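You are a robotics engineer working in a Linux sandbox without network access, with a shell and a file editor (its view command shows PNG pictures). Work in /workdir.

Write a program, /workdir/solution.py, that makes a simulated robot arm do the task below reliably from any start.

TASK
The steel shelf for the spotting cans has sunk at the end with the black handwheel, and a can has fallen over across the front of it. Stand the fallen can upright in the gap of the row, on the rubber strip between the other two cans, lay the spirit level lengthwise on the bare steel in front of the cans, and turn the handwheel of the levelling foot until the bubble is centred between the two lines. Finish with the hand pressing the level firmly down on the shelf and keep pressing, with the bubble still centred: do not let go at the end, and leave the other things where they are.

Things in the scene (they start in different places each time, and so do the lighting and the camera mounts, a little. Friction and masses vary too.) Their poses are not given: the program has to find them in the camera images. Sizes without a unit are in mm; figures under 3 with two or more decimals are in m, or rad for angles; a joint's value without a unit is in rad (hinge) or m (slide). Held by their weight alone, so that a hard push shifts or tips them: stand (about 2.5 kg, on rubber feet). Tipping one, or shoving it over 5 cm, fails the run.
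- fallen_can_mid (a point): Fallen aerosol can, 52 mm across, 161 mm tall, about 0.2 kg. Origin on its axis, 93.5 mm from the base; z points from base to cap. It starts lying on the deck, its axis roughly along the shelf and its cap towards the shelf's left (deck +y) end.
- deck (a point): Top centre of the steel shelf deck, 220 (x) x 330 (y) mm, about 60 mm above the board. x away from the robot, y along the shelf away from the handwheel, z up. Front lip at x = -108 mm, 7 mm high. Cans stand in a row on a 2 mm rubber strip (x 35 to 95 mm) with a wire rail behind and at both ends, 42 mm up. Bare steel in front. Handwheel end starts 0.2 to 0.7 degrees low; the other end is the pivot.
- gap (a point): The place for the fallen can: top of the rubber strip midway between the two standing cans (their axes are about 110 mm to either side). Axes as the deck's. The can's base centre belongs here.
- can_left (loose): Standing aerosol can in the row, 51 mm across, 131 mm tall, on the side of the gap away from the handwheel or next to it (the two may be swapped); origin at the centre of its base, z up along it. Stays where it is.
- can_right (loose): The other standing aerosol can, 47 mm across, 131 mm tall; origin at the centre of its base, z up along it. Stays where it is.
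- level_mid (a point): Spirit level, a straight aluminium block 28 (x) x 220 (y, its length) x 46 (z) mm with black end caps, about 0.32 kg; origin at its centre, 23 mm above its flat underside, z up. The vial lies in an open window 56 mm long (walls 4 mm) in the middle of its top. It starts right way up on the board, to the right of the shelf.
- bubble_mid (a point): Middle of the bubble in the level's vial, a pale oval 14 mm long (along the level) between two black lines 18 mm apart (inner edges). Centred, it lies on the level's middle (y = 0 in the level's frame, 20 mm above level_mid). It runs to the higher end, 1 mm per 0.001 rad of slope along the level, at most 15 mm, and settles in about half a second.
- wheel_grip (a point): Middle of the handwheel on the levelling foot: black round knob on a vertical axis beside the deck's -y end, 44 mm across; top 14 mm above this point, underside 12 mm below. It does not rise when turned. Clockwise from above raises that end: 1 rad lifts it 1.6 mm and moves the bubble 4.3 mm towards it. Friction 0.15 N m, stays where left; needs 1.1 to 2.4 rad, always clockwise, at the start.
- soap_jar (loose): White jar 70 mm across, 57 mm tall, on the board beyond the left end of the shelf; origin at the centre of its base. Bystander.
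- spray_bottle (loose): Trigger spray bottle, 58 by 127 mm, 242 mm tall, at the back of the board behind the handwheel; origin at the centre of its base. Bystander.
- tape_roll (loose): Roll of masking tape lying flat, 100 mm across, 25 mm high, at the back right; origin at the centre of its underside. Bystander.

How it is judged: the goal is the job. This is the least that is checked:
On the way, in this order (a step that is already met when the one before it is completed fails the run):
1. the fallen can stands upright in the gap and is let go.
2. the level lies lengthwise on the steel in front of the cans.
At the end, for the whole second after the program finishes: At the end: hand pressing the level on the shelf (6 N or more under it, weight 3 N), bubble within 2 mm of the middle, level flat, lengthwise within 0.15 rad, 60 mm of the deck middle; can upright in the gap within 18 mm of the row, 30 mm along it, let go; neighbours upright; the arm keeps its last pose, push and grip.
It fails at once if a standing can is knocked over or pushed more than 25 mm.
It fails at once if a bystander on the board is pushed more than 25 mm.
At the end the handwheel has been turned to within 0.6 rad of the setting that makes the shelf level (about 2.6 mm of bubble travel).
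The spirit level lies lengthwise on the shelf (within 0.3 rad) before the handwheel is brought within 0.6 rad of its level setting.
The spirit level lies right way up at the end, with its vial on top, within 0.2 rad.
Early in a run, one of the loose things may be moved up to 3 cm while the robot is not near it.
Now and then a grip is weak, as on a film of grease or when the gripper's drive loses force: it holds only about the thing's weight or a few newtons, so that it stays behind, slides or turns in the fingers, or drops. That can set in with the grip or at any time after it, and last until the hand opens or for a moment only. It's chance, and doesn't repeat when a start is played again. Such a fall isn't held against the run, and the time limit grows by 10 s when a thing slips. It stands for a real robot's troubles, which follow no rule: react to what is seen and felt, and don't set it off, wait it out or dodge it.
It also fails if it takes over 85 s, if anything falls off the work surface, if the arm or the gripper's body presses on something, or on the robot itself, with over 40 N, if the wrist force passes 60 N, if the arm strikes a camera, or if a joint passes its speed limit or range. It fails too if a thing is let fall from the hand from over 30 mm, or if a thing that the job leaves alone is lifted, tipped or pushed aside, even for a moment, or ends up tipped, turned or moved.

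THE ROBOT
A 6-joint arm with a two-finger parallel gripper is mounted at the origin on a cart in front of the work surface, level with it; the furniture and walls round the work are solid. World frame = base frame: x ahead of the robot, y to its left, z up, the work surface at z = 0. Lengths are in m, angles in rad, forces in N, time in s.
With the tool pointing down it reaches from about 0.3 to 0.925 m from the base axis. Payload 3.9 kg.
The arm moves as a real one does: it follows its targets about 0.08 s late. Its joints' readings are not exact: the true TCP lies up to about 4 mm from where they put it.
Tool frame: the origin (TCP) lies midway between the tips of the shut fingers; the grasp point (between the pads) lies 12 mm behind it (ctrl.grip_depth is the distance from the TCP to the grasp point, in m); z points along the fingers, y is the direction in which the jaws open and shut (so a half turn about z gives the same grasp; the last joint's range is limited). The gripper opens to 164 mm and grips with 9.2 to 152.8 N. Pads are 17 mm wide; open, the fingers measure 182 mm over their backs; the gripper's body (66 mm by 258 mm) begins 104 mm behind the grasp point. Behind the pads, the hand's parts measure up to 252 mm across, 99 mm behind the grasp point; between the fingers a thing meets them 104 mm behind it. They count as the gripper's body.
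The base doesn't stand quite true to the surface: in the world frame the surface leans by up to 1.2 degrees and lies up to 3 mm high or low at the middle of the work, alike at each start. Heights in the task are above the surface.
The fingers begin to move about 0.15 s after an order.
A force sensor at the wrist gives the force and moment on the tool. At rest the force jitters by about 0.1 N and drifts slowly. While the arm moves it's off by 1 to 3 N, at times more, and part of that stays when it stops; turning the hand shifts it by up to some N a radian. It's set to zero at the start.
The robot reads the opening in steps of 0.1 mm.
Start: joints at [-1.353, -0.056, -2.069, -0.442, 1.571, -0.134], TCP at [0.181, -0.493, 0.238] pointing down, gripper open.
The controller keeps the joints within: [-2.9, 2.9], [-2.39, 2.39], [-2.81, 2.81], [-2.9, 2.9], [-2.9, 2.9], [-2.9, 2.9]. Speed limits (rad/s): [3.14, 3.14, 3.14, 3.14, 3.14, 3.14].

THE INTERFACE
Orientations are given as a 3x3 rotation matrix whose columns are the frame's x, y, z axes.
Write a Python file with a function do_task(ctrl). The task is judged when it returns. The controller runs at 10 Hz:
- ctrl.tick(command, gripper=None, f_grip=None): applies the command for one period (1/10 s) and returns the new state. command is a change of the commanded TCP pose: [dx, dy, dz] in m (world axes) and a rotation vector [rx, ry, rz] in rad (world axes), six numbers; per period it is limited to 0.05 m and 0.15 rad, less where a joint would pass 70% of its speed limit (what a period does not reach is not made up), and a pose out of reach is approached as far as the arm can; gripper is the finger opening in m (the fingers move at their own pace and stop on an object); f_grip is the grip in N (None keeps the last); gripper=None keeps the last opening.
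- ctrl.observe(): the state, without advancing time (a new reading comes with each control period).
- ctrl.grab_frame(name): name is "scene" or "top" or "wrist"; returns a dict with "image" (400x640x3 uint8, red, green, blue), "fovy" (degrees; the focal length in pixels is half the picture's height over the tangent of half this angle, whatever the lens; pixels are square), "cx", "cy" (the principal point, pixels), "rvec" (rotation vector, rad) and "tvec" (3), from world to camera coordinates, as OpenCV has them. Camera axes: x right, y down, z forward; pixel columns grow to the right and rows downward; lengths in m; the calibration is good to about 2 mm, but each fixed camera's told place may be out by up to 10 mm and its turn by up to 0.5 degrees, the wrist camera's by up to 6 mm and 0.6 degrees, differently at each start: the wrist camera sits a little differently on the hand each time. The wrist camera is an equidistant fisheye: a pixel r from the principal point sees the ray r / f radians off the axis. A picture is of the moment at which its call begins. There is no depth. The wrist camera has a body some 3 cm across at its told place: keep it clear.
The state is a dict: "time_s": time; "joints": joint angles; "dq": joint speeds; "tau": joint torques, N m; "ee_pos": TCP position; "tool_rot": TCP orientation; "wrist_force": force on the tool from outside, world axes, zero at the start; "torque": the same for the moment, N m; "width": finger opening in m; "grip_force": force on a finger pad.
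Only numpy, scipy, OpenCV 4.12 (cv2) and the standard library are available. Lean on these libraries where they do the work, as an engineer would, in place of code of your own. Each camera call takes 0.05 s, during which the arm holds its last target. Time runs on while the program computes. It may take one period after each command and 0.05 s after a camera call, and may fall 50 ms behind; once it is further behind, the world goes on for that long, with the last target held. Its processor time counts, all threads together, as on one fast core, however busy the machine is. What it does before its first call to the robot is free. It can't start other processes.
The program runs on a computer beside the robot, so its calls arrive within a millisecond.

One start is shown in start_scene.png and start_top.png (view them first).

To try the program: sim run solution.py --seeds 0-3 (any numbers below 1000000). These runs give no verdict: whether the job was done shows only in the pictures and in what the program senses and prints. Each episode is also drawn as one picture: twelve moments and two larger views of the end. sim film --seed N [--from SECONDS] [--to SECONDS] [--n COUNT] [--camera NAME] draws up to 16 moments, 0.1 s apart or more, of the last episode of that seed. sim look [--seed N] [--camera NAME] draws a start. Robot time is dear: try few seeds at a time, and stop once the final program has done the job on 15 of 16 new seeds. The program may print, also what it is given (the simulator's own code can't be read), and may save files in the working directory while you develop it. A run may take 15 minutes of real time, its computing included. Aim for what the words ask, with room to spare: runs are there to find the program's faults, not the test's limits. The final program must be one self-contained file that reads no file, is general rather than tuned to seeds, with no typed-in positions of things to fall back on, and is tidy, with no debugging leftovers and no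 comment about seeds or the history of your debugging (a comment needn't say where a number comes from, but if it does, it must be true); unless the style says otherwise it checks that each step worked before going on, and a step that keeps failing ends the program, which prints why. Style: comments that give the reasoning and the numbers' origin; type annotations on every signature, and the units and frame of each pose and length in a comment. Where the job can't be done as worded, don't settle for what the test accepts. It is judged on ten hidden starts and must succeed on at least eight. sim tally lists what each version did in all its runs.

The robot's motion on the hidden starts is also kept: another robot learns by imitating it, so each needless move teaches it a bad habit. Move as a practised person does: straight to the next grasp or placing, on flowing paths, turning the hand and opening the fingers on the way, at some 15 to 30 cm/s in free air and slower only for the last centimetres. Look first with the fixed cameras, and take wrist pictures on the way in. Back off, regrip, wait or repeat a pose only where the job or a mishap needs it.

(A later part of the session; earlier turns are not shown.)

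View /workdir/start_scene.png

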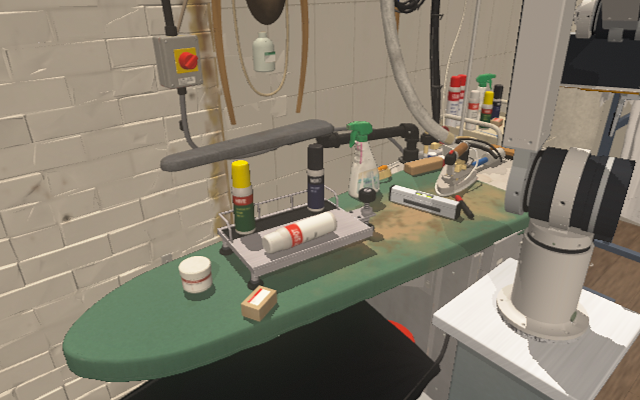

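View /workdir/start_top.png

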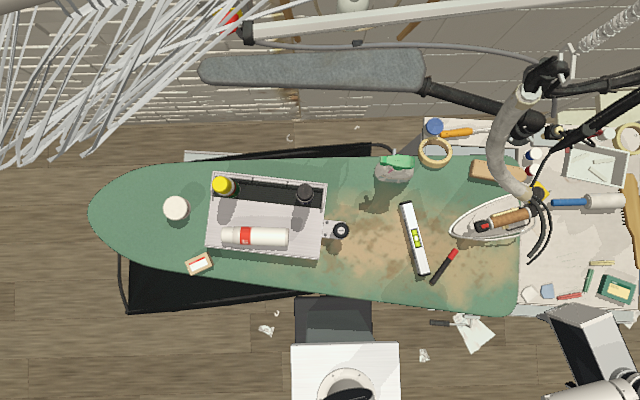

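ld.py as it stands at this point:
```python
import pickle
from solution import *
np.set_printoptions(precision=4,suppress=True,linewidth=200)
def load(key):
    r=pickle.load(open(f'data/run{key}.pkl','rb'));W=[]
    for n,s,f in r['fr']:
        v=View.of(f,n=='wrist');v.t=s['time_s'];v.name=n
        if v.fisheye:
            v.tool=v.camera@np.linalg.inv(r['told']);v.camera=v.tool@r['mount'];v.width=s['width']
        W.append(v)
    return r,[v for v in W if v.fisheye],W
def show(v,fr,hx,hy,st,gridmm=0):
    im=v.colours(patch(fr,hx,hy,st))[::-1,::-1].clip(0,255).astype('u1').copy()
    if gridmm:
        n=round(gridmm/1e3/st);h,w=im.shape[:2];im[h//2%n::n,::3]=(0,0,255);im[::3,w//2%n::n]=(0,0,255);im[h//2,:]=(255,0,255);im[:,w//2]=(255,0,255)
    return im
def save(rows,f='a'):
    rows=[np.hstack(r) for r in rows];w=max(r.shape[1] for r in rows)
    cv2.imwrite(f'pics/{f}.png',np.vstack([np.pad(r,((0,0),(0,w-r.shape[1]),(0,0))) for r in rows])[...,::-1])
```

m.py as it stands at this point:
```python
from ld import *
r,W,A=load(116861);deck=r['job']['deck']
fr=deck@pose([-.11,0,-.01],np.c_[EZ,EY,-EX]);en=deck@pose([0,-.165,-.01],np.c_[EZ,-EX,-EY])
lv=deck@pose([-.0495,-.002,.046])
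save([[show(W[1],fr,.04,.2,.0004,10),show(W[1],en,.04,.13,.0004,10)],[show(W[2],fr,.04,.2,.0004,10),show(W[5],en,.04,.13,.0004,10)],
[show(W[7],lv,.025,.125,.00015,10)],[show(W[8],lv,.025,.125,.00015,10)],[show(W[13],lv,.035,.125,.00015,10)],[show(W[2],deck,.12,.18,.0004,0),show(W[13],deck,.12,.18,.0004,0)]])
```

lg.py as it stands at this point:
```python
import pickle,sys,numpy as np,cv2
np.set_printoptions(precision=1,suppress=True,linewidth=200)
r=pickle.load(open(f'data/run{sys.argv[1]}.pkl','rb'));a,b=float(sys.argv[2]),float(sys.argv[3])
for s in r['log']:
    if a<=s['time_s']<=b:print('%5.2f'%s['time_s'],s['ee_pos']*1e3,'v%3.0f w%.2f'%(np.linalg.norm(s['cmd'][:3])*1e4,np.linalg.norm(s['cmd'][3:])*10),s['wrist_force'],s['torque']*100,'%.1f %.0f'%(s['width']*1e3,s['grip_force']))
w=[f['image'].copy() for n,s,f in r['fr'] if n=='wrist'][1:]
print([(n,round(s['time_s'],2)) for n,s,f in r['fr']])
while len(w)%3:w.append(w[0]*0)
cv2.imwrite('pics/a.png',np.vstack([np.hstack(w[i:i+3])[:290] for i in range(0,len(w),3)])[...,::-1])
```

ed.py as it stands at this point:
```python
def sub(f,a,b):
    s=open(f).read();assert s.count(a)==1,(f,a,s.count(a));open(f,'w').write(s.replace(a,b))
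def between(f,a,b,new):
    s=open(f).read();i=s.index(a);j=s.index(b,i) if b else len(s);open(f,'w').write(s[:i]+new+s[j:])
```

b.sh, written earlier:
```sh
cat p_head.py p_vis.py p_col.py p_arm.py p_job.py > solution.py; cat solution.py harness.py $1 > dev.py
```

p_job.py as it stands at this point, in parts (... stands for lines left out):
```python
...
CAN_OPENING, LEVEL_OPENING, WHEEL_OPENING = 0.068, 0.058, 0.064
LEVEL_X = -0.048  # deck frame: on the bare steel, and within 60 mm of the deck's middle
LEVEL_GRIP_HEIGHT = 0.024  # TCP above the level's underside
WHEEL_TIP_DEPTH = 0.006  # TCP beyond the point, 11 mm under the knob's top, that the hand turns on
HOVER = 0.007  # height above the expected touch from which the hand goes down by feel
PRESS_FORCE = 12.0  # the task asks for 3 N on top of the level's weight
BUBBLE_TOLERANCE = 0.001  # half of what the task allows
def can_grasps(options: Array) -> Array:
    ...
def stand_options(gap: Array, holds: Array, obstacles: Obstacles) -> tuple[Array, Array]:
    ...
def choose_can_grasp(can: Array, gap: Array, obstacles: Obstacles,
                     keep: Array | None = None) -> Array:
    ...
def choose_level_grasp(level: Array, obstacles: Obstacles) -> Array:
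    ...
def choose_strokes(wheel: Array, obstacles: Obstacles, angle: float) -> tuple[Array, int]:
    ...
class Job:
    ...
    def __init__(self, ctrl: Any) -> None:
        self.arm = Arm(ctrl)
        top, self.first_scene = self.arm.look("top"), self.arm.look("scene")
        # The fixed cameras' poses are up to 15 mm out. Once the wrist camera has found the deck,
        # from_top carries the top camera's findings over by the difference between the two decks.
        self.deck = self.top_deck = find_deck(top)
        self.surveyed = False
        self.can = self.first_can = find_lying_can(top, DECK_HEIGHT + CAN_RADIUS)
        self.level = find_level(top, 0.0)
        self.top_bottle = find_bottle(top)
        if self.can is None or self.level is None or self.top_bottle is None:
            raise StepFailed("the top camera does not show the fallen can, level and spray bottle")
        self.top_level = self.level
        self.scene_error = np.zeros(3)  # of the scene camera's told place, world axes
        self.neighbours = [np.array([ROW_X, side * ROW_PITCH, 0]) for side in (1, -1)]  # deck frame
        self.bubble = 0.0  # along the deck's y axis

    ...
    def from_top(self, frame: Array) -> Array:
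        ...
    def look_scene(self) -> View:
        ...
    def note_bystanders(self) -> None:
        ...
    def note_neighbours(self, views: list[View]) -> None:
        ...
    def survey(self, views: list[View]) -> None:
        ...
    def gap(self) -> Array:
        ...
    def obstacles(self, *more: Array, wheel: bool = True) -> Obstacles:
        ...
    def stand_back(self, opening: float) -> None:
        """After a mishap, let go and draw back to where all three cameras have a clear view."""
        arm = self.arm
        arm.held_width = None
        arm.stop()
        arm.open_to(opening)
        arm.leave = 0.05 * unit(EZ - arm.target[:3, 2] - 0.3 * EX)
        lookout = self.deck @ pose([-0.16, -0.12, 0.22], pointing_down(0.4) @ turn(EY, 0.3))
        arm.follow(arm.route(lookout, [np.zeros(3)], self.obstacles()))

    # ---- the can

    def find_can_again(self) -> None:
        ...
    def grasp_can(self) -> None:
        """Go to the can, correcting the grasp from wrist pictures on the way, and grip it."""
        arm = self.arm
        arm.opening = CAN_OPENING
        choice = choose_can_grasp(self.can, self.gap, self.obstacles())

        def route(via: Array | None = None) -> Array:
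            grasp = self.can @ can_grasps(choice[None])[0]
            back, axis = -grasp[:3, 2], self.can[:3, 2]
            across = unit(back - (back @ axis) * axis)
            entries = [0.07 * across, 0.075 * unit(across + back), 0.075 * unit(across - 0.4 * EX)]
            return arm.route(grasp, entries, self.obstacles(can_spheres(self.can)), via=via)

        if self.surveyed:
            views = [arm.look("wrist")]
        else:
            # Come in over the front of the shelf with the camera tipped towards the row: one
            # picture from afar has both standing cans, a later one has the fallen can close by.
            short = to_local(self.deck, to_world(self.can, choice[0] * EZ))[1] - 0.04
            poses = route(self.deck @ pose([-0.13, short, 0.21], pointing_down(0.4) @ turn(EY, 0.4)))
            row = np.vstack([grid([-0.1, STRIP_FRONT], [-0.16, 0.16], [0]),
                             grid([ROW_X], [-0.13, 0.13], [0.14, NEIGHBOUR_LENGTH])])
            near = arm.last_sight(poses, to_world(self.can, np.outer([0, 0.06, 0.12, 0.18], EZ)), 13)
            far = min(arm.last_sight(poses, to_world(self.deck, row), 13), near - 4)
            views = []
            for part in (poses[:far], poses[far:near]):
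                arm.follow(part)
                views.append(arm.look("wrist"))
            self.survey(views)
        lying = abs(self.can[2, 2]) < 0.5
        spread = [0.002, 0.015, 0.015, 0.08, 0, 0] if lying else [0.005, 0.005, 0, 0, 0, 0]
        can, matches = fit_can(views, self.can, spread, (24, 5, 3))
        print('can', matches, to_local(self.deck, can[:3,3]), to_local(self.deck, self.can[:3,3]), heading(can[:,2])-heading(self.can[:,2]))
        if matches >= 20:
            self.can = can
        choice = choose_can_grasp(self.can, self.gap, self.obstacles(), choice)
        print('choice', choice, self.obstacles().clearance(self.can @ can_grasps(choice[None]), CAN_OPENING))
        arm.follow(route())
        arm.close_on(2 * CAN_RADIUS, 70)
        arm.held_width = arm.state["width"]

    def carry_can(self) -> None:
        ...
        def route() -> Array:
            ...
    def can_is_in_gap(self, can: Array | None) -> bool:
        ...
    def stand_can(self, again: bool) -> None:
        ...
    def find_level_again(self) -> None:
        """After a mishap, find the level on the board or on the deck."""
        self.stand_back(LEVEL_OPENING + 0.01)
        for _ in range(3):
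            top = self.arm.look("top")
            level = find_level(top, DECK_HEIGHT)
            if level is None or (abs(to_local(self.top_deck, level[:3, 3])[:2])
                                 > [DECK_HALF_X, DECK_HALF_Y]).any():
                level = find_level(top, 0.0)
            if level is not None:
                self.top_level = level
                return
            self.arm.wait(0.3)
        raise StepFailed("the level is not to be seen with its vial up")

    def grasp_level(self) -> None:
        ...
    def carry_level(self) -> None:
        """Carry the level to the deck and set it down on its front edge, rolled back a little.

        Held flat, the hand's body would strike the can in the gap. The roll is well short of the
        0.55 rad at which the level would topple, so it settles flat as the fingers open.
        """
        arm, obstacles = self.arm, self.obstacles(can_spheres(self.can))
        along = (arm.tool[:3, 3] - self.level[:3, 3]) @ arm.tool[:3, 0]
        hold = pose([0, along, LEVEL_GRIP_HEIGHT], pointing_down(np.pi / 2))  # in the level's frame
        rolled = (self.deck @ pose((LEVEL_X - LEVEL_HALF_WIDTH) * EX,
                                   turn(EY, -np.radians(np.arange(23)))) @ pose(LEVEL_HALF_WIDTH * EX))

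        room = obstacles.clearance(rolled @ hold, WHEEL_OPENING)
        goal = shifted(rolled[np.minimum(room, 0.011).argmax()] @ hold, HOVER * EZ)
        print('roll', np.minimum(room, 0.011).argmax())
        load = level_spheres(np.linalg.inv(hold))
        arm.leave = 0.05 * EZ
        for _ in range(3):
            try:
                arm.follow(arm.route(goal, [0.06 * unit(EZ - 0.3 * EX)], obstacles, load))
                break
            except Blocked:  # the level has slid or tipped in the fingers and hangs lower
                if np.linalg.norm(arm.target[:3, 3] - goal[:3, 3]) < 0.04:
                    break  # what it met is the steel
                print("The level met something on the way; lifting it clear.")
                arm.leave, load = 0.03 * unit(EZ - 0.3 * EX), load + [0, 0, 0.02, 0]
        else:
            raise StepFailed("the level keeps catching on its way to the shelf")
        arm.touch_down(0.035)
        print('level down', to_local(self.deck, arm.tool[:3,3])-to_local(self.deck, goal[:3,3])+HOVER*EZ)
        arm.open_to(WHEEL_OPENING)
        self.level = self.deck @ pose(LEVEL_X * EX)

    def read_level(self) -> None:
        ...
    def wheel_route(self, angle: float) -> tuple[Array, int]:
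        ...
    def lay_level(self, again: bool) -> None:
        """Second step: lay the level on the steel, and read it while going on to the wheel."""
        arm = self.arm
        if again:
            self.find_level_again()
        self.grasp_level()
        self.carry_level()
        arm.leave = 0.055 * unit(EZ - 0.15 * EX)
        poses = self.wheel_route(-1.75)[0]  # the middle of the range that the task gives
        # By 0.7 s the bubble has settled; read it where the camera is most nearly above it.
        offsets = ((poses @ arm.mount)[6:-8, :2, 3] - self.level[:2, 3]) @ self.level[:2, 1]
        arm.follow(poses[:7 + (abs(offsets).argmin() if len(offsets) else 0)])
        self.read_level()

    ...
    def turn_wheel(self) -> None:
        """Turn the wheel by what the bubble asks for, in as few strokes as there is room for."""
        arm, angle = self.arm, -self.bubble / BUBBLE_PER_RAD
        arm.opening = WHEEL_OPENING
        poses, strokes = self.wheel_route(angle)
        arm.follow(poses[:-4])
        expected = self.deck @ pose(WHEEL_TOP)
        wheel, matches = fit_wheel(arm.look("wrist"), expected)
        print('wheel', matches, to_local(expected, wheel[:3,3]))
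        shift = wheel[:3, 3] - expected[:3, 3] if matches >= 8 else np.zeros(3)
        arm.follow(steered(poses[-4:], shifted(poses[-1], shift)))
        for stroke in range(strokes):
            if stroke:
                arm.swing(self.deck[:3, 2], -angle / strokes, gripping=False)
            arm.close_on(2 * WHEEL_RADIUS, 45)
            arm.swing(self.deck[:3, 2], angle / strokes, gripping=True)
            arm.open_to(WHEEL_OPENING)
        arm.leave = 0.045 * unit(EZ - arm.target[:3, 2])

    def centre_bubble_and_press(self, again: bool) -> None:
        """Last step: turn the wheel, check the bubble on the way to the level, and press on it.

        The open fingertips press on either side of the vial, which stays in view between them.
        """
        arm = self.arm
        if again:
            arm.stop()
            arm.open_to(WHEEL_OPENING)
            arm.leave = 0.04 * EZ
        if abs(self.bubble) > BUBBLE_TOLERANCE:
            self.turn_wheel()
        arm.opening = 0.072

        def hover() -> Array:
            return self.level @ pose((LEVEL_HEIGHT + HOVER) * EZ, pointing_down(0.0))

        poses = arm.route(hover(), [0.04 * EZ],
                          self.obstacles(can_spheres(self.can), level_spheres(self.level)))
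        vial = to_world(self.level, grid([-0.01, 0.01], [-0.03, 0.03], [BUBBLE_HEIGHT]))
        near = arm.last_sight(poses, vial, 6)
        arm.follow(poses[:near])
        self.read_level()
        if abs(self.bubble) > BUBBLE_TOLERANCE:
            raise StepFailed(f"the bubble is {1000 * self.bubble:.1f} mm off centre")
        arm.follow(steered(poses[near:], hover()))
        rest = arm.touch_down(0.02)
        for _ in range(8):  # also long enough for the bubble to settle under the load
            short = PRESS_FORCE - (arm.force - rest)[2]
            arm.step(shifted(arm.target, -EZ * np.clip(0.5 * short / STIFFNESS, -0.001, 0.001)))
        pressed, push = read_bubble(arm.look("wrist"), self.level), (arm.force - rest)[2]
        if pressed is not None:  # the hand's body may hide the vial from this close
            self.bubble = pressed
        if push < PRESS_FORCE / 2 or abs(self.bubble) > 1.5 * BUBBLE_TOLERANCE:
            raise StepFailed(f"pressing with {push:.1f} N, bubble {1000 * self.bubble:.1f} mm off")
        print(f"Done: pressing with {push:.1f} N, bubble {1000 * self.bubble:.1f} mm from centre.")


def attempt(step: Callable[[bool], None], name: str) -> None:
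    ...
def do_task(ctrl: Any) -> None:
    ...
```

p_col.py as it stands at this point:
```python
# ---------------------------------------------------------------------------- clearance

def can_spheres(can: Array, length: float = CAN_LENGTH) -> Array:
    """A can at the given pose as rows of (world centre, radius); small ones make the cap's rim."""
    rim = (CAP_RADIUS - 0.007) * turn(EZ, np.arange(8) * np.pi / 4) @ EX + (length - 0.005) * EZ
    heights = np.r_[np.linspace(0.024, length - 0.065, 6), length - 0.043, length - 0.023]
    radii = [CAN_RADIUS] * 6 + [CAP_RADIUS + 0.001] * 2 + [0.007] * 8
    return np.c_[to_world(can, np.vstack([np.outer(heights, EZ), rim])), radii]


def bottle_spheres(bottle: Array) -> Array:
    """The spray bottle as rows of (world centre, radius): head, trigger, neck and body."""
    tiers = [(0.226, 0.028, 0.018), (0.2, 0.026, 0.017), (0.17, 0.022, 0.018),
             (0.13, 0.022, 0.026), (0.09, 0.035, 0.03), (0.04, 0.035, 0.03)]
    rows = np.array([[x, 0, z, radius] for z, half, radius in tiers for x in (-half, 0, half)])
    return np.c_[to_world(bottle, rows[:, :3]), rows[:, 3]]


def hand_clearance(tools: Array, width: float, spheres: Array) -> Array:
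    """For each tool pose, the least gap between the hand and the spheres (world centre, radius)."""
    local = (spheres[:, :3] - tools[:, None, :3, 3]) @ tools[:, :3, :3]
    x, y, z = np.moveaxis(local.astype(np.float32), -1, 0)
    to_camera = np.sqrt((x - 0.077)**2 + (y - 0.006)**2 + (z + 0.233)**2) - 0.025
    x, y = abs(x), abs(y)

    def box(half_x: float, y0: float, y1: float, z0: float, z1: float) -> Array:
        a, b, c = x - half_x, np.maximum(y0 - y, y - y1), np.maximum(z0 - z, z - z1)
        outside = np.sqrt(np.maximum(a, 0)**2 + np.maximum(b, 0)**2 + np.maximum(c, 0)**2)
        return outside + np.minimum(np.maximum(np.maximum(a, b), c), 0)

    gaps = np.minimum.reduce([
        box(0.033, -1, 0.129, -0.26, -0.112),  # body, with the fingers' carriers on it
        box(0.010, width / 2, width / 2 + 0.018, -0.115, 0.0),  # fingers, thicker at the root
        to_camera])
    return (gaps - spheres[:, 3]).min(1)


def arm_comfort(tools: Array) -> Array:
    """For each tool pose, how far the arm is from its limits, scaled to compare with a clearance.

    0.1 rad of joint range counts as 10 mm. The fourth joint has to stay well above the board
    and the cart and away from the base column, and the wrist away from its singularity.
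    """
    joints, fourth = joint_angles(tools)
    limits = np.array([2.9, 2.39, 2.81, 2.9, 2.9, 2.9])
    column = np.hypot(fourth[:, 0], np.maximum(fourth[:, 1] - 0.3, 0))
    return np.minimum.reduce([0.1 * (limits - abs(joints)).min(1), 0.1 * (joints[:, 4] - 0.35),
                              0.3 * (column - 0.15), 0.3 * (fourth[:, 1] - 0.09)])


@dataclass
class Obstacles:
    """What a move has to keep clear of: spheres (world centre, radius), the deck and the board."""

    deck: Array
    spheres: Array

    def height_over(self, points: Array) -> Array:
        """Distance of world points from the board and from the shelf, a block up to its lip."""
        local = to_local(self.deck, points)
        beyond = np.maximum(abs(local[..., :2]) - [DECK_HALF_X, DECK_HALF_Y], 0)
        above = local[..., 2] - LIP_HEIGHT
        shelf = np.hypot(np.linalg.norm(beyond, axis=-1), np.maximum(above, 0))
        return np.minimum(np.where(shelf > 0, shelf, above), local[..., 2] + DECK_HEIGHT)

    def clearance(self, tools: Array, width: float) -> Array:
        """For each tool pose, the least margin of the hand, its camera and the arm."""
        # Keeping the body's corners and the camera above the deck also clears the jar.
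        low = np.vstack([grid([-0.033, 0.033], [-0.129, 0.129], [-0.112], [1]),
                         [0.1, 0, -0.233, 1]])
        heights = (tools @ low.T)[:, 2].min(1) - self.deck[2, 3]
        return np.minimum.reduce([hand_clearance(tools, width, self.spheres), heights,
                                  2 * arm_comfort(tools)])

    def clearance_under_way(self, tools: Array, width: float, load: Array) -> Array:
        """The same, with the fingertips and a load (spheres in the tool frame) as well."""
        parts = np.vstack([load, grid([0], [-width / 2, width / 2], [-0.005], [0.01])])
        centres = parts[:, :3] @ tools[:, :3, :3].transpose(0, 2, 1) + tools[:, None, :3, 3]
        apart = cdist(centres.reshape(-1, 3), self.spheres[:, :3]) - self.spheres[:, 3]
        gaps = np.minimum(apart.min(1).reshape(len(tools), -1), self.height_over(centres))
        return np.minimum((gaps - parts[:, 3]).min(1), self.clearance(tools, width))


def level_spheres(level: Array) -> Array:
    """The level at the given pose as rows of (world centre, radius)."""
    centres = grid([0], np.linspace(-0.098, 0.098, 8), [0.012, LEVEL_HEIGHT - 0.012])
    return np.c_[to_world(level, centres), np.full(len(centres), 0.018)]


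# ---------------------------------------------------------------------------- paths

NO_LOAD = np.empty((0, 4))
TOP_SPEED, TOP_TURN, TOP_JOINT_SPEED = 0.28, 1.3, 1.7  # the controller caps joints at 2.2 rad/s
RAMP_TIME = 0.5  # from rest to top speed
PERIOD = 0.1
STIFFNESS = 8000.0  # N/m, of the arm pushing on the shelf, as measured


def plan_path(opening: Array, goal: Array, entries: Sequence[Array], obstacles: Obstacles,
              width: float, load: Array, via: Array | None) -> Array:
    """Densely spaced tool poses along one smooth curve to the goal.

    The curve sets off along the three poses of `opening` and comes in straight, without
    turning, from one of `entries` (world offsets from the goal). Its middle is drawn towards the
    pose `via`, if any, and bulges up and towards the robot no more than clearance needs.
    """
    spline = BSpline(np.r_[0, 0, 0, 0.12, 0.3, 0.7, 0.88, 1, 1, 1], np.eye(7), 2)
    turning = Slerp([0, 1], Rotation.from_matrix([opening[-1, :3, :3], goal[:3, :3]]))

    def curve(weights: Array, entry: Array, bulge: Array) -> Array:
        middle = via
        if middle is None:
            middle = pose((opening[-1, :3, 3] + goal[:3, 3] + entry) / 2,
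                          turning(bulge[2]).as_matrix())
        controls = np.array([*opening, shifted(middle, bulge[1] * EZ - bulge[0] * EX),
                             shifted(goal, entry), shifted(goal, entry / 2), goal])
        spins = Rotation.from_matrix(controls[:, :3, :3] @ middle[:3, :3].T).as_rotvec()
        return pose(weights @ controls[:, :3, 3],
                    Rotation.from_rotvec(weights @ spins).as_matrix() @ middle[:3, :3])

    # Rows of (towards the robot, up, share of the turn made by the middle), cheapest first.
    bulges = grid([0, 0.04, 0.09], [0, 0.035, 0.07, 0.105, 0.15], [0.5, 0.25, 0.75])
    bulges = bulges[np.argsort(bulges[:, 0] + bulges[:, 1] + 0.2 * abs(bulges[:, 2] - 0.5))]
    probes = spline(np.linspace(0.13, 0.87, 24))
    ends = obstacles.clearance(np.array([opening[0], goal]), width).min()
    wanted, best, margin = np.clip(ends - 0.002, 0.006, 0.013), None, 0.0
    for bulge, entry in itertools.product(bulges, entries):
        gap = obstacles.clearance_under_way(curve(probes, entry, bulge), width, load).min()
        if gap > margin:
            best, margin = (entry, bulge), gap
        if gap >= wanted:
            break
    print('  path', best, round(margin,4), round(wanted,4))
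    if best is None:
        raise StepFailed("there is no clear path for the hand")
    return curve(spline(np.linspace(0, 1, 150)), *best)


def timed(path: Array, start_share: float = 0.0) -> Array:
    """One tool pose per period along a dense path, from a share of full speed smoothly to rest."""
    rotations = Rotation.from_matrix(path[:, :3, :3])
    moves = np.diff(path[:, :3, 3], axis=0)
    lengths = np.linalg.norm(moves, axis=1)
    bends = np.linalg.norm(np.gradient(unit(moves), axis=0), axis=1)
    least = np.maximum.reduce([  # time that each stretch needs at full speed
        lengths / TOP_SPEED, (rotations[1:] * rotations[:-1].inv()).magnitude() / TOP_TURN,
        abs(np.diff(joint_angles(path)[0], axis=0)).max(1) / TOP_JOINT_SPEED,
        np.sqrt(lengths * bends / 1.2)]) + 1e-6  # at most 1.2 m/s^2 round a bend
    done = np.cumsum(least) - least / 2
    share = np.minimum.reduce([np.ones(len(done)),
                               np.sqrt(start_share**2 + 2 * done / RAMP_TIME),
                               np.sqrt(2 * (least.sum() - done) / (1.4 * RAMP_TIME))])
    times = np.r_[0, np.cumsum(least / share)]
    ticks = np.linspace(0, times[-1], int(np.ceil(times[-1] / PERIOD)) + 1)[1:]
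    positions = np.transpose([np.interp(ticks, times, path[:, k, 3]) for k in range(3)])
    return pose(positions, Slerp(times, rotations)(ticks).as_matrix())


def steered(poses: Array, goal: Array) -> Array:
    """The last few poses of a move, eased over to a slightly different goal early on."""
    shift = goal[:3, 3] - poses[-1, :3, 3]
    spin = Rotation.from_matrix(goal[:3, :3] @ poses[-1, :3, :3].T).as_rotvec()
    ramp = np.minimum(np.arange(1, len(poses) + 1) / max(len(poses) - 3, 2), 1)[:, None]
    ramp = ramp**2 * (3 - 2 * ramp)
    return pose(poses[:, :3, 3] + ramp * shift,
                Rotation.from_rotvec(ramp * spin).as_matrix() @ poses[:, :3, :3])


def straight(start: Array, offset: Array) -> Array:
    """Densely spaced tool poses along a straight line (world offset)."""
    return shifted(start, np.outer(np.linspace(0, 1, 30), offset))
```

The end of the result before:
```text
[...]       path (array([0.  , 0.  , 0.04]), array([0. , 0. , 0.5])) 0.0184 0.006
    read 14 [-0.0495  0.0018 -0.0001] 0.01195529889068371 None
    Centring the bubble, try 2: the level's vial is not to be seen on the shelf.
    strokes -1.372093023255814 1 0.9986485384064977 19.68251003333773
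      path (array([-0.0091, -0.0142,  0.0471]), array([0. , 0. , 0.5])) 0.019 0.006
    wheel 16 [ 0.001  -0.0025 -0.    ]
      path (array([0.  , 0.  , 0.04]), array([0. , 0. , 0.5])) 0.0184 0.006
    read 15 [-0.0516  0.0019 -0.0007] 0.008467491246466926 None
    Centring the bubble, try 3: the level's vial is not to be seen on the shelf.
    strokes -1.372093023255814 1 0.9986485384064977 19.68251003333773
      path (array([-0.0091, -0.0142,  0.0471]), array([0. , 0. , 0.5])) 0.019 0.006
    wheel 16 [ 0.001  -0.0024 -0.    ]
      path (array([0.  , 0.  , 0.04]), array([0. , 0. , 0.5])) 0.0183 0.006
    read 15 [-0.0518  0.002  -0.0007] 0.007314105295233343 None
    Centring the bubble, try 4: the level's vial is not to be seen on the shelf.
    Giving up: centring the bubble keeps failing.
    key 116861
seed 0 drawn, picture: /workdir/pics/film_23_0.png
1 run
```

```bash
cd /workdir; cat > m.py <<'E'
from ld import *
r,W,A=load(116861);deck=r['job']['deck']
print([(i,round(v.t,2)) for i,v in enumerate(W)])
c=lambda v:cv2.resize(v.image[40:270,270:380].astype('u1'),None,fx=2,fy=2)
save([[c(v) for v in W[7:14]],[c(v) for v in W[14:21]],[W[23].image.astype('u1')[:300],W[25].image.astype('u1')[:300]]])
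for v in W[7:22]:
    T=np.linalg.inv(deck)@v.tool;print(round(v.t,2),T[:3,3],T[:3,2],v.width)
E
python3 m.py; python3 lg.py 116861 11.2 12.6 | head -14;python3 m.py >/dev/null
```

View /workdir/pics/a.png

```text
[(0, 0.0), (1, 1.85), (2, 2.5), (3, 4.9), (4, 6.35), (5, 10.15), (6, 15.65), (7, 20.8), (8, 20.95), (9, 21.1), (10, 21.25), (11, 21.4), (12, 21.55), (13, 21.7), (14, 21.85), (15, 22.0), (16, 22.15), (17, 22.3), (18, 22.45), (19, 22.5), (20, 22.65), (21, 22.8), (22, 23.35), (23, 27.3), (24, 29.35), (25, 33.3), (26, 35.35), (27, 39.3), (28, 41.35), (29, 45.3)]
20.8 [-0.0548  0.0005  0.0281] [ 0.3312  0.0024 -0.9435] 0.027615
20.95 [-0.055   0.0004  0.0281] [ 0.3306  0.0021 -0.9438] 0.027615
21.1 [-0.056   0.0001  0.0269] [ 0.3272  0.0009 -0.9449] 0.036855
21.25 [-0.0563 -0.      0.0265] [ 0.3262  0.0006 -0.9453] 0.058275
21.4 [-0.0569 -0.0003  0.0276] [ 0.3248  0.0001 -0.9458] 0.063735
21.55 [-0.0583 -0.0009  0.0337] [ 0.3238 -0.0003 -0.9461] 0.06405
21.7 [-0.0603 -0.0015  0.0451] [ 0.3231 -0.0004 -0.9464] 0.06405
21.85 [-0.0623 -0.0019  0.0601] [ 0.3233 -0.0001 -0.9463] 0.06405
22.0 [-0.0633 -0.006   0.0722] [ 0.3176 -0.0017 -0.9482] 0.06405
22.15 [-0.0611 -0.0212  0.079 ] [ 0.2953 -0.0082 -0.9554] 0.06405
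22.3 [-0.056  -0.0471  0.0819] [ 0.2578 -0.0181 -0.966 ] 0.06405
22.45 [-0.0505 -0.0742  0.0829] [ 0.2166 -0.0248 -0.9759] 0.06405
22.5 [-0.0484 -0.0855  0.0832] [ 0.1996 -0.0282 -0.9795] 0.06405
22.65 [-0.045  -0.1012  0.0839] [ 0.1746 -0.0267 -0.9843] 0.06405
22.8 [-0.04   -0.1272  0.0849] [ 0.1411 -0.011  -0.9899] 0.06405
11.20 [ 513.4 -225.6   29.4] v 37 w0.00 [-4.4 -1.3 -0.8] [-2.9 12.7  3.6] 58.0 0
11.30 [ 513.3 -225.8   26.6] v  0 w0.00 [-4.3 -1.8 -0.6] [-3.1 13.3  3.2] 58.0 0
11.40 [ 513.4 -226.    26.4] v  0 w0.00 [-4.2 -1.8  0.2] [-3.8 11.6  3.4] 54.8 0
11.50 [ 513.3 -226.    26.3] v  0 w0.00 [-4.2 -1.5 -0.2] [-3.8 12.1  3. ] 41.9 0
11.60 [ 513.3 -226.2   26.3] v  0 w0.00 [-3.6  0.4  1.1] [25.5  3.7  3. ] 27.6 58
11.70 [ 513.3 -226.2   26.3] v  0 w0.00 [-5.3 -1.2  2.4] [18.3 43.1  3.6] 27.6 60
11.80 [ 512.6 -225.8   26.7] v 46 w0.00 [-3.9 -1.7 -4. ] [-4.9  9.   3.5] 27.7 36
11.90 [ 511.9 -225.4   31.9] v 95 w0.00 [-3.8 -1.5 -3.5] [ 5.4 13.6  2.3] 27.8 22
12.00 [ 512.3 -225.7   43.3] v148 w0.00 [-3.9 -1.7 -3.3] [10.8 11.8  3.2] 26.6 21
12.10 [ 512.7 -226.    57.7] v119 w0.06 [-3.8 -2.3  0.2] [-10.5   9.7   3.6] 4.2 0
12.20 [ 512.3 -225.2   67.8] v 48 w0.03 [-3.8 -2.   1.7] [-2.8 11.6  3.5] 0.5 0
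12.30 [ 512.  -224.5   71.3] v  0 w0.00 [-4.3 -1.3  0.6] [-2.  12.2  3.7] 0.4 0
12.40 [ 511.7 -224.2   71.3] v  0 w0.00 [-4.3 -1.4  0. ] [-2.2 12.5  2.9] 3.7 0
12.50 [ 511.7 -224.    71.3] v  0 w0.00 [-3.9 -1.5  0.1] [-2.5 11.7  2.9] 16.6 0
```

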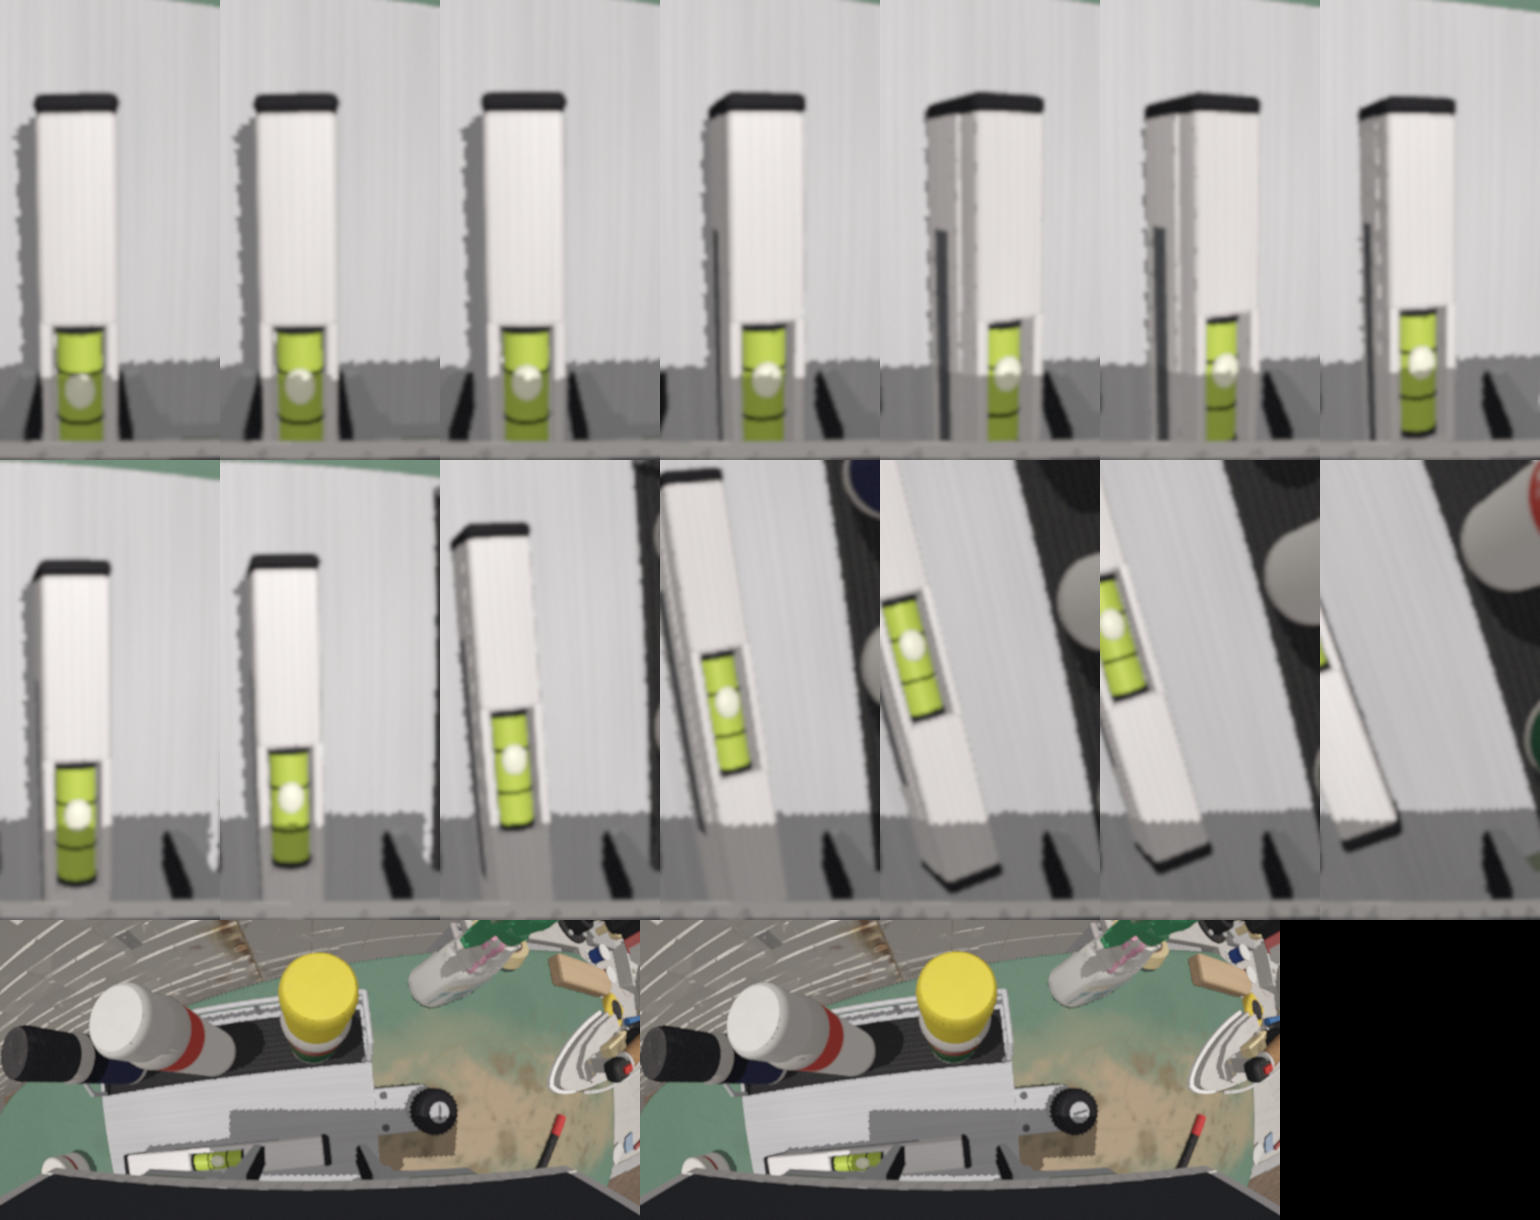

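```bash
cd /workdir; python3 - <<'E'
from ed import *
sub('p_job.py','''        arm.open_to(WHEEL_OPENING)
        self.level = self.deck @ pose(LEVEL_X * EX)
''','''        # Let go at once, the level would rock and wander. The far finger lowers it instead,
        # ever more slowly, until it lies flat at an opening of about 55 mm.
        arm.held_width = None
        for arm.opening in (0.034, 0.04, 0.045, 0.049, 0.052, 0.055, 0.058):
            arm.wait(PERIOD)
        arm.opening = WHEEL_OPENING
        arm.wait(PERIOD)
        self.level = self.deck @ pose(LEVEL_X * EX)
''')
sub('p_job.py',"        self.bubble = 0.0  # along the deck's y axis","        self.bubble: float | None = None  # along the deck's y axis; None until read after a turn")
sub('p_job.py','''        for stroke in range(strokes):
''','''        self.bubble = None
        for stroke in range(strokes):
''')
sub('p_job.py',"        if abs(self.bubble) > BUBBLE_TOLERANCE:\n            self.turn_wheel()","        if self.bubble is not None and abs(self.bubble) > BUBBLE_TOLERANCE:\n            self.turn_wheel()")
between('p_job.py',"        vial = to_world(self.level, grid","        self.read_level()","        arm.follow(poses[:-4])\n")
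sub('p_job.py',"steered(poses[near:], hover())","steered(poses[-4:], hover())")
sub('p_job.py','''        self.stand_back(LEVEL_OPENING + 0.01)
''','''        arm = self.arm
        arm.held_width = None
        arm.stop()
        arm.open_to(LEVEL_OPENING)
        if 0.045 < np.linalg.norm(arm.target[:3, 3] - self.level[:3, 3]) < 0.1:
            level, matches = fit_level(arm.look("wrist"), self.level, [0.005, 0.005, 0, 0, 0, 0.03], (8, 3))
            if matches >= 16:  # it has only stayed behind, and is still under the hand
                self.top_level = self.top_deck @ np.linalg.inv(self.deck) @ level
                return
        self.stand_back(LEVEL_OPENING)
''')
s=open('p_col.py').read().replace("    print('  path', best, round(margin,4), round(wanted,4))\n","    if best is None or margin < wanted or best[1][:2].sum()>0: print('  path', best, round(margin,4), round(wanted,4))\n");open('p_col.py','w').write(s)
E
sh b.sh; sim run dev.py --seeds 0-3
```

```text
seed 0: ran (25.05 s, 0.05 s of it while the program computed)
  peaks (forces smoothed over 0.04 s; joint_speed as a share of its limit): {'wrist_N': 14.24, 'joint_speed': 0.53}
  printed:
    deck 142 [0.5505 0.1465 0.0615] [0.0029 0.0047 1.    ] -0.14342746610585191 [0.5566 0.1481 0.06  ]
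    nb [0.068 0.115 0.   ] 0.6433779001235962
    nb [ 0.064 -0.106  0.   ] 0.6431597554406454
    can 79 [-0.0567 -0.1157  0.0225] [-0.0566 -0.1146  0.026 ] 0.015661412037796474
    choice [ 0.045   0.6981 -0.2967  0.009 ] [0.0266]
    scene 53 [-0.0093 -0.0047 -0.0083] width 0.050925000000000005
    held 0.0 0.0 12.300000000000002 27 [[ 0.0012  0.0007 -0.0031]
     [-0.0018  0.0016  0.1169]]
    held 0.0 0.0 11.200000000000001 27 [[ 0.0021  0.0007 -0.0014]
     [ 0.0002  0.0013  0.1186]]
    can down [ 0.0653  0.0044 -0.003 ]
    nb [0.07  0.113 0.   ] 0.7313496725899833
    nb [ 0.06  -0.106  0.   ] 0.626865824063619
      path (array([0.  , 0.  , 0.07]), array([0.  , 0.07, 0.5 ])) 0.0157 0.0099
    stands [-0.0001  0.0005 -0.    ]
    level 28 [ 0.5132 -0.2258  0.002 ] [ 0.5117 -0.224   0.0033] -0.003056456995154111 4 14
    roll 19
      path (array([-0.0172,  0.    ,  0.0575]), array([0.09 , 0.105, 0.5  ])) 0.0116 0.0112
    level down [ 0.001   0.0002 -0.0002]
    strokes -1.75 2 0.7368099263650946 0.31753988898689245
    bubble 0.0058000000000000005 0.051000000000000004 0.0142
    read 22 [-0.0518 -0.0009 -0.0015] 0.002249732276280454 0.0058000000000000005
    strokes -1.3488372093023258 1 0.946393156420115 19.68324880786987
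    wheel 16 [ 0.0009 -0.0024  0.    ]
    bubble 0.0 0.0504 0.013600000000000001
    read 25 [-0.052   0.0018 -0.001 ] 0.006884353593176557 0.0
    bubble -0.0001 0.0502 0.0132
    Done: pressing with 11.9 N, bubble -0.1 mm from centre.
    key 116861
seed 1: ran (28.25 s, 0.05 s of it while the program computed)
  peaks (forces smoothed over 0.04 s; joint_speed as a share of its limit): {'wrist_N': 13.04, 'joint_speed': 0.53}
  printed:
    deck 110 [0.5457 0.2136 0.0594] [-0.0004  0.0098  1.    ] 0.136322431170136 [0.5381 0.2268 0.06  ]
    nb [0.06  0.117 0.   ] 0.5148227532704671
    nb [ 0.06  -0.117  0.   ] 0.5634312325335563
    can 62 [-0.0664 -0.0697  0.0215] [-0.0646 -0.068   0.026 ] 0.003000648844807108
    choice [ 0.06    0.6981 -0.3491  0.009 ] [0.0112]
    scene 47 [ 0.001   0.0021 -0.008 ] width 0.051135
    held 0.0 -0.009 9.250000000000004 29 [[ 0.0027 -0.001  -0.0026]
     [ 0.0021 -0.0007  0.1174]]
    held 6.000000000000001 0.009 11.340560489760685 31 [[ 0.0011  0.0001  0.0002]
     [ 0.0037 -0.0009  0.1202]]
    can down [ 0.0653 -0.0001 -0.0017]
    nb [0.065 0.117 0.   ] 0.741603170122419
    nb [ 0.06  -0.117  0.   ] 0.5901175412264738
    stands [-0.0041  0.0006  0.    ]
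    level 24 [ 0.4822 -0.2269  0.0011] [ 0.4844 -0.2228  0.0036] 0.011096498577487068 6 15
    roll 19
      path (array([-0.0172,  0.    ,  0.0575]), array([0.   , 0.105, 0.5  ])) 0.0227 0.0112
    level down [0.002  0.0002 0.0009]
    strokes -1.75 2 0.6019093021850288 26.70877823916316
    bubble 0.0083 0.050800000000000005 0.013800000000000002
    read 25 [-0.0575 -0.0013 -0.0008] -3.0169982883495837e-05 0.0083
    strokes -1.930232558139535 2 0.6541244397590206 26.683862676230305
    wheel 16 [-0.0015 -0.0005  0.    ]
    bubble 0.00030000000000000003 0.0504 0.013000000000000001
    read 28 [-0.0552  0.0022  0.    ] 0.00442801133607757 0.00030000000000000003
    bubble 0.0001 0.0504 0.013000000000000001
    Done: pressing with 12.6 N, bubble 0.1 mm from centre.
    key 114332
seed 2: ran (25.26 s, 0.06 s of it while the program computed)
  peaks (forces smoothed over 0.04 s; joint_speed as a share of its limit): {'wrist_N': 14.25, 'joint_speed': 0.53}
  printed:
    deck 129 [0.5316 0.1499 0.0595] [0.0038 0.0095 0.9999] -0.11546842651036304 [0.5402 0.1529 0.06  ]
    nb [0.066 0.109 0.   ] 0.5672007288251605
    nb [ 0.059 -0.11   0.   ] 0.6540840911865234
    can 61 [-0.0631 -0.0775  0.0223] [-0.0625 -0.0755  0.026 ] 0.010143032929878615
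    choice [ 0.06    0.7854 -0.3491  0.009 ] [0.0137]
    scene 36 [-0.0058  0.0087 -0.0107] width 0.051135
    held -6.000000000000001 -0.018 8.590560489760684 25 [[ 0.001   0.0005 -0.0049]
     [ 0.0005  0.0007  0.1151]]
    held -6.000000000000001 -0.018 10.090560489760684 25 [[ 0.0036 -0.0004  0.0043]
     [ 0.0048 -0.0008  0.1243]]
    can down [ 0.0655 -0.0005 -0.0013]
    nb [0.071 0.108 0.   ] 0.704716682434082
    nb [ 0.057 -0.111  0.   ] 0.6957480112711588
      path (array([0.  , 0.  , 0.07]), array([0.  , 0.07, 0.5 ])) 0.0135 0.0099
    stands [-0.0067  0.0034 -0.    ]
    level 32 [ 0.5071 -0.1883  0.0021] [ 0.507  -0.1858  0.0028] -0.0012723577070741232 4 13
    roll 19
      path (array([-0.0172,  0.    ,  0.0575]), array([0.09, 0.15, 0.25])) 0.0108 0.0112
    level down [0.0011 0.0002 0.0013]
    strokes -1.75 1 1.7072809930883055 0.5848422128356191
    bubble 0.0073 0.0516 0.0146
    read 24 [-0.0563 -0.0018 -0.0002] -0.004098587850983651 0.0073
    strokes -1.697674418604651 1 1.6549196151681702 0.5848422128356191
    wheel 16 [ 0.0018 -0.0031 -0.    ]
    bubble -0.0001 0.051000000000000004 0.013600000000000001
    read 25 [-0.0528  0.0023  0.0004] 0.013965679808887075 -0.0001
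    bubble -0.0006000000000000001 0.0506 0.013000000000000001
    Done: pressing with 12.1 N, bubble -0.6 mm from centre.
    key 122504
seed 3: ran (43.55 s, 0.05 s of it while the program computed)
  peaks (forces smoothed over 0.04 s; joint_speed as a share of its limit): {'wrist_N': 10.34, 'joint_speed': 0.48}
  printed:
    /workdir/dev.py:452: RuntimeWarning: invalid value encountered in arccos
      facing, graze = heading(eye), np.arccos(CAN_RADIUS / np.hypot(eye[0], eye[1]))
    deck 110 [0.5242 0.1437 0.0591] [-0.0006  0.0069  1.    ] 0.024108168895737542 [0.5234 0.1356 0.06  ]
    nb [0.061 0.112 0.   ] 0.5745840361624053
    nb [ 0.064 -0.116  0.   ] 0.6090670037776866
    can 54 [-0.0633 -0.0836  0.023 ] [-0.064  -0.0802  0.026 ] 0.02659043863832733
    choice [ 0.132   1.0472 -0.0873  0.009 ] [0.0129]
    scene 37 [ 0.0018  0.0006 -0.0031] width 0.051135
      path (array([-0.045 , -0.0009,  0.025 ]), array([0.04 , 0.035, 0.5  ])) 0.013 0.0109
    held 12.000000000000002 0.0 6.581120979521361 31 [[-0.0111  0.001   0.0042]
     [-0.0059  0.0006  0.1241]]
    The can has shifted in the fingers; allowing for that.
    held 0.0 -0.009 8.850000000000001 30 [[ 0.0106  0.0007 -0.0064]
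     [ 0.0032  0.0007  0.1133]]
    The can has shifted in the fingers; allowing for that.
    held 0.0 0.0 8.700000000000001 33 [[-0.0068  0.0002  0.0038]
     [-0.0027  0.0003  0.1237]]
    can down [ 0.0662 -0.0018 -0.0041]
    nb [0.062 0.109 0.   ] 0.6403311320713588
    nb [ 0.061 -0.119  0.   ] 0.5642399258083768
      path (array([0.  , 0.  , 0.07]), array([0.   , 0.035, 0.5  ])) 0.0131 0.0093
    stands [-0.0003  0.003   0.    ]
    level 27 [ 0.4905 -0.2128  0.0003] [ 0.489  -0.2105  0.0015] 0.013819875478694899 5 13
    roll 19
      path (array([-0.0172,  0.    ,  0.0575]), array([0.04, 0.15, 0.5 ])) 0.0142 0.0112
    level down [ 0.0008 -0.     -0.0005]
    strokes -1.75 2 0.7482178328346072 9.759162924618193
    bubble 0.0094 0.050800000000000005 0.014
    read 23 [-0.059  -0.0013 -0.0003] 0.009435833502714812 0.0094
    Laying the level, try 1: the level does not lie lengthwise in the middle of the shelf.
    level 26 [0.4656 0.1415 0.0587] [0.4682 0.146  0.059 ] -0.04220029931449963 9 18
    roll 19
    level down [ 0.0011  0.0001 -0.003 ]
    strokes -1.75 2 0.7482178328346072 9.759162924618193
    bubble 0.0099 0.0506 0.014
    read 22 [-0.0599 -0.0004 -0.0012] -0.0069218195399408655 0.0099
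    Laying the level, try 2: the level does not lie lengthwise in the middle of the shelf.
    level 27 [0.4638 0.1422 0.0583] [0.4638 0.1454 0.059 ] 0.02203099862451327 8 17
    roll 19
    level down [ 0.0011  0.0001 -0.0031]
    strokes -1.75 2 0.7482178328346072 9.759162924618193
    bubble 0.0099 0.0506 0.014
    read 23 [-0.06   -0.0005 -0.0009] -0.0011410270983743358 0.0099
    Laying the level, try 3: the level does not lie lengthwise in the middle of the shelf.
    level 29 [0.4635 0.1421 0.0585] [0.4638 0.1454 0.059 ] 0.02692506644579288 8 17
    roll 19
    level down [ 0.0012  0.0001 -0.0029]
    strokes -1.75 2 0.7482178328346072 9.759162924618193
    bubble 0.0099 0.0506 0.014
    read 23 [-0.0599 -0.0004 -0.0011] -0.002586088532160407 0.0099
    Laying the level, try 4: the level does not lie lengthwise in the middle of the shelf.
    Giving up: laying the level keeps failing.
    key 106991
seed 0 drawn, picture: /workdir/pics/film_27_0.png
seed 1 drawn, picture: /workdir/pics/film_27_1.png
seed 2 drawn, picture: /workdir/pics/film_27_2.png
seed 3 drawn, picture: /workdir/pics/film_27_3.png
4 run
```

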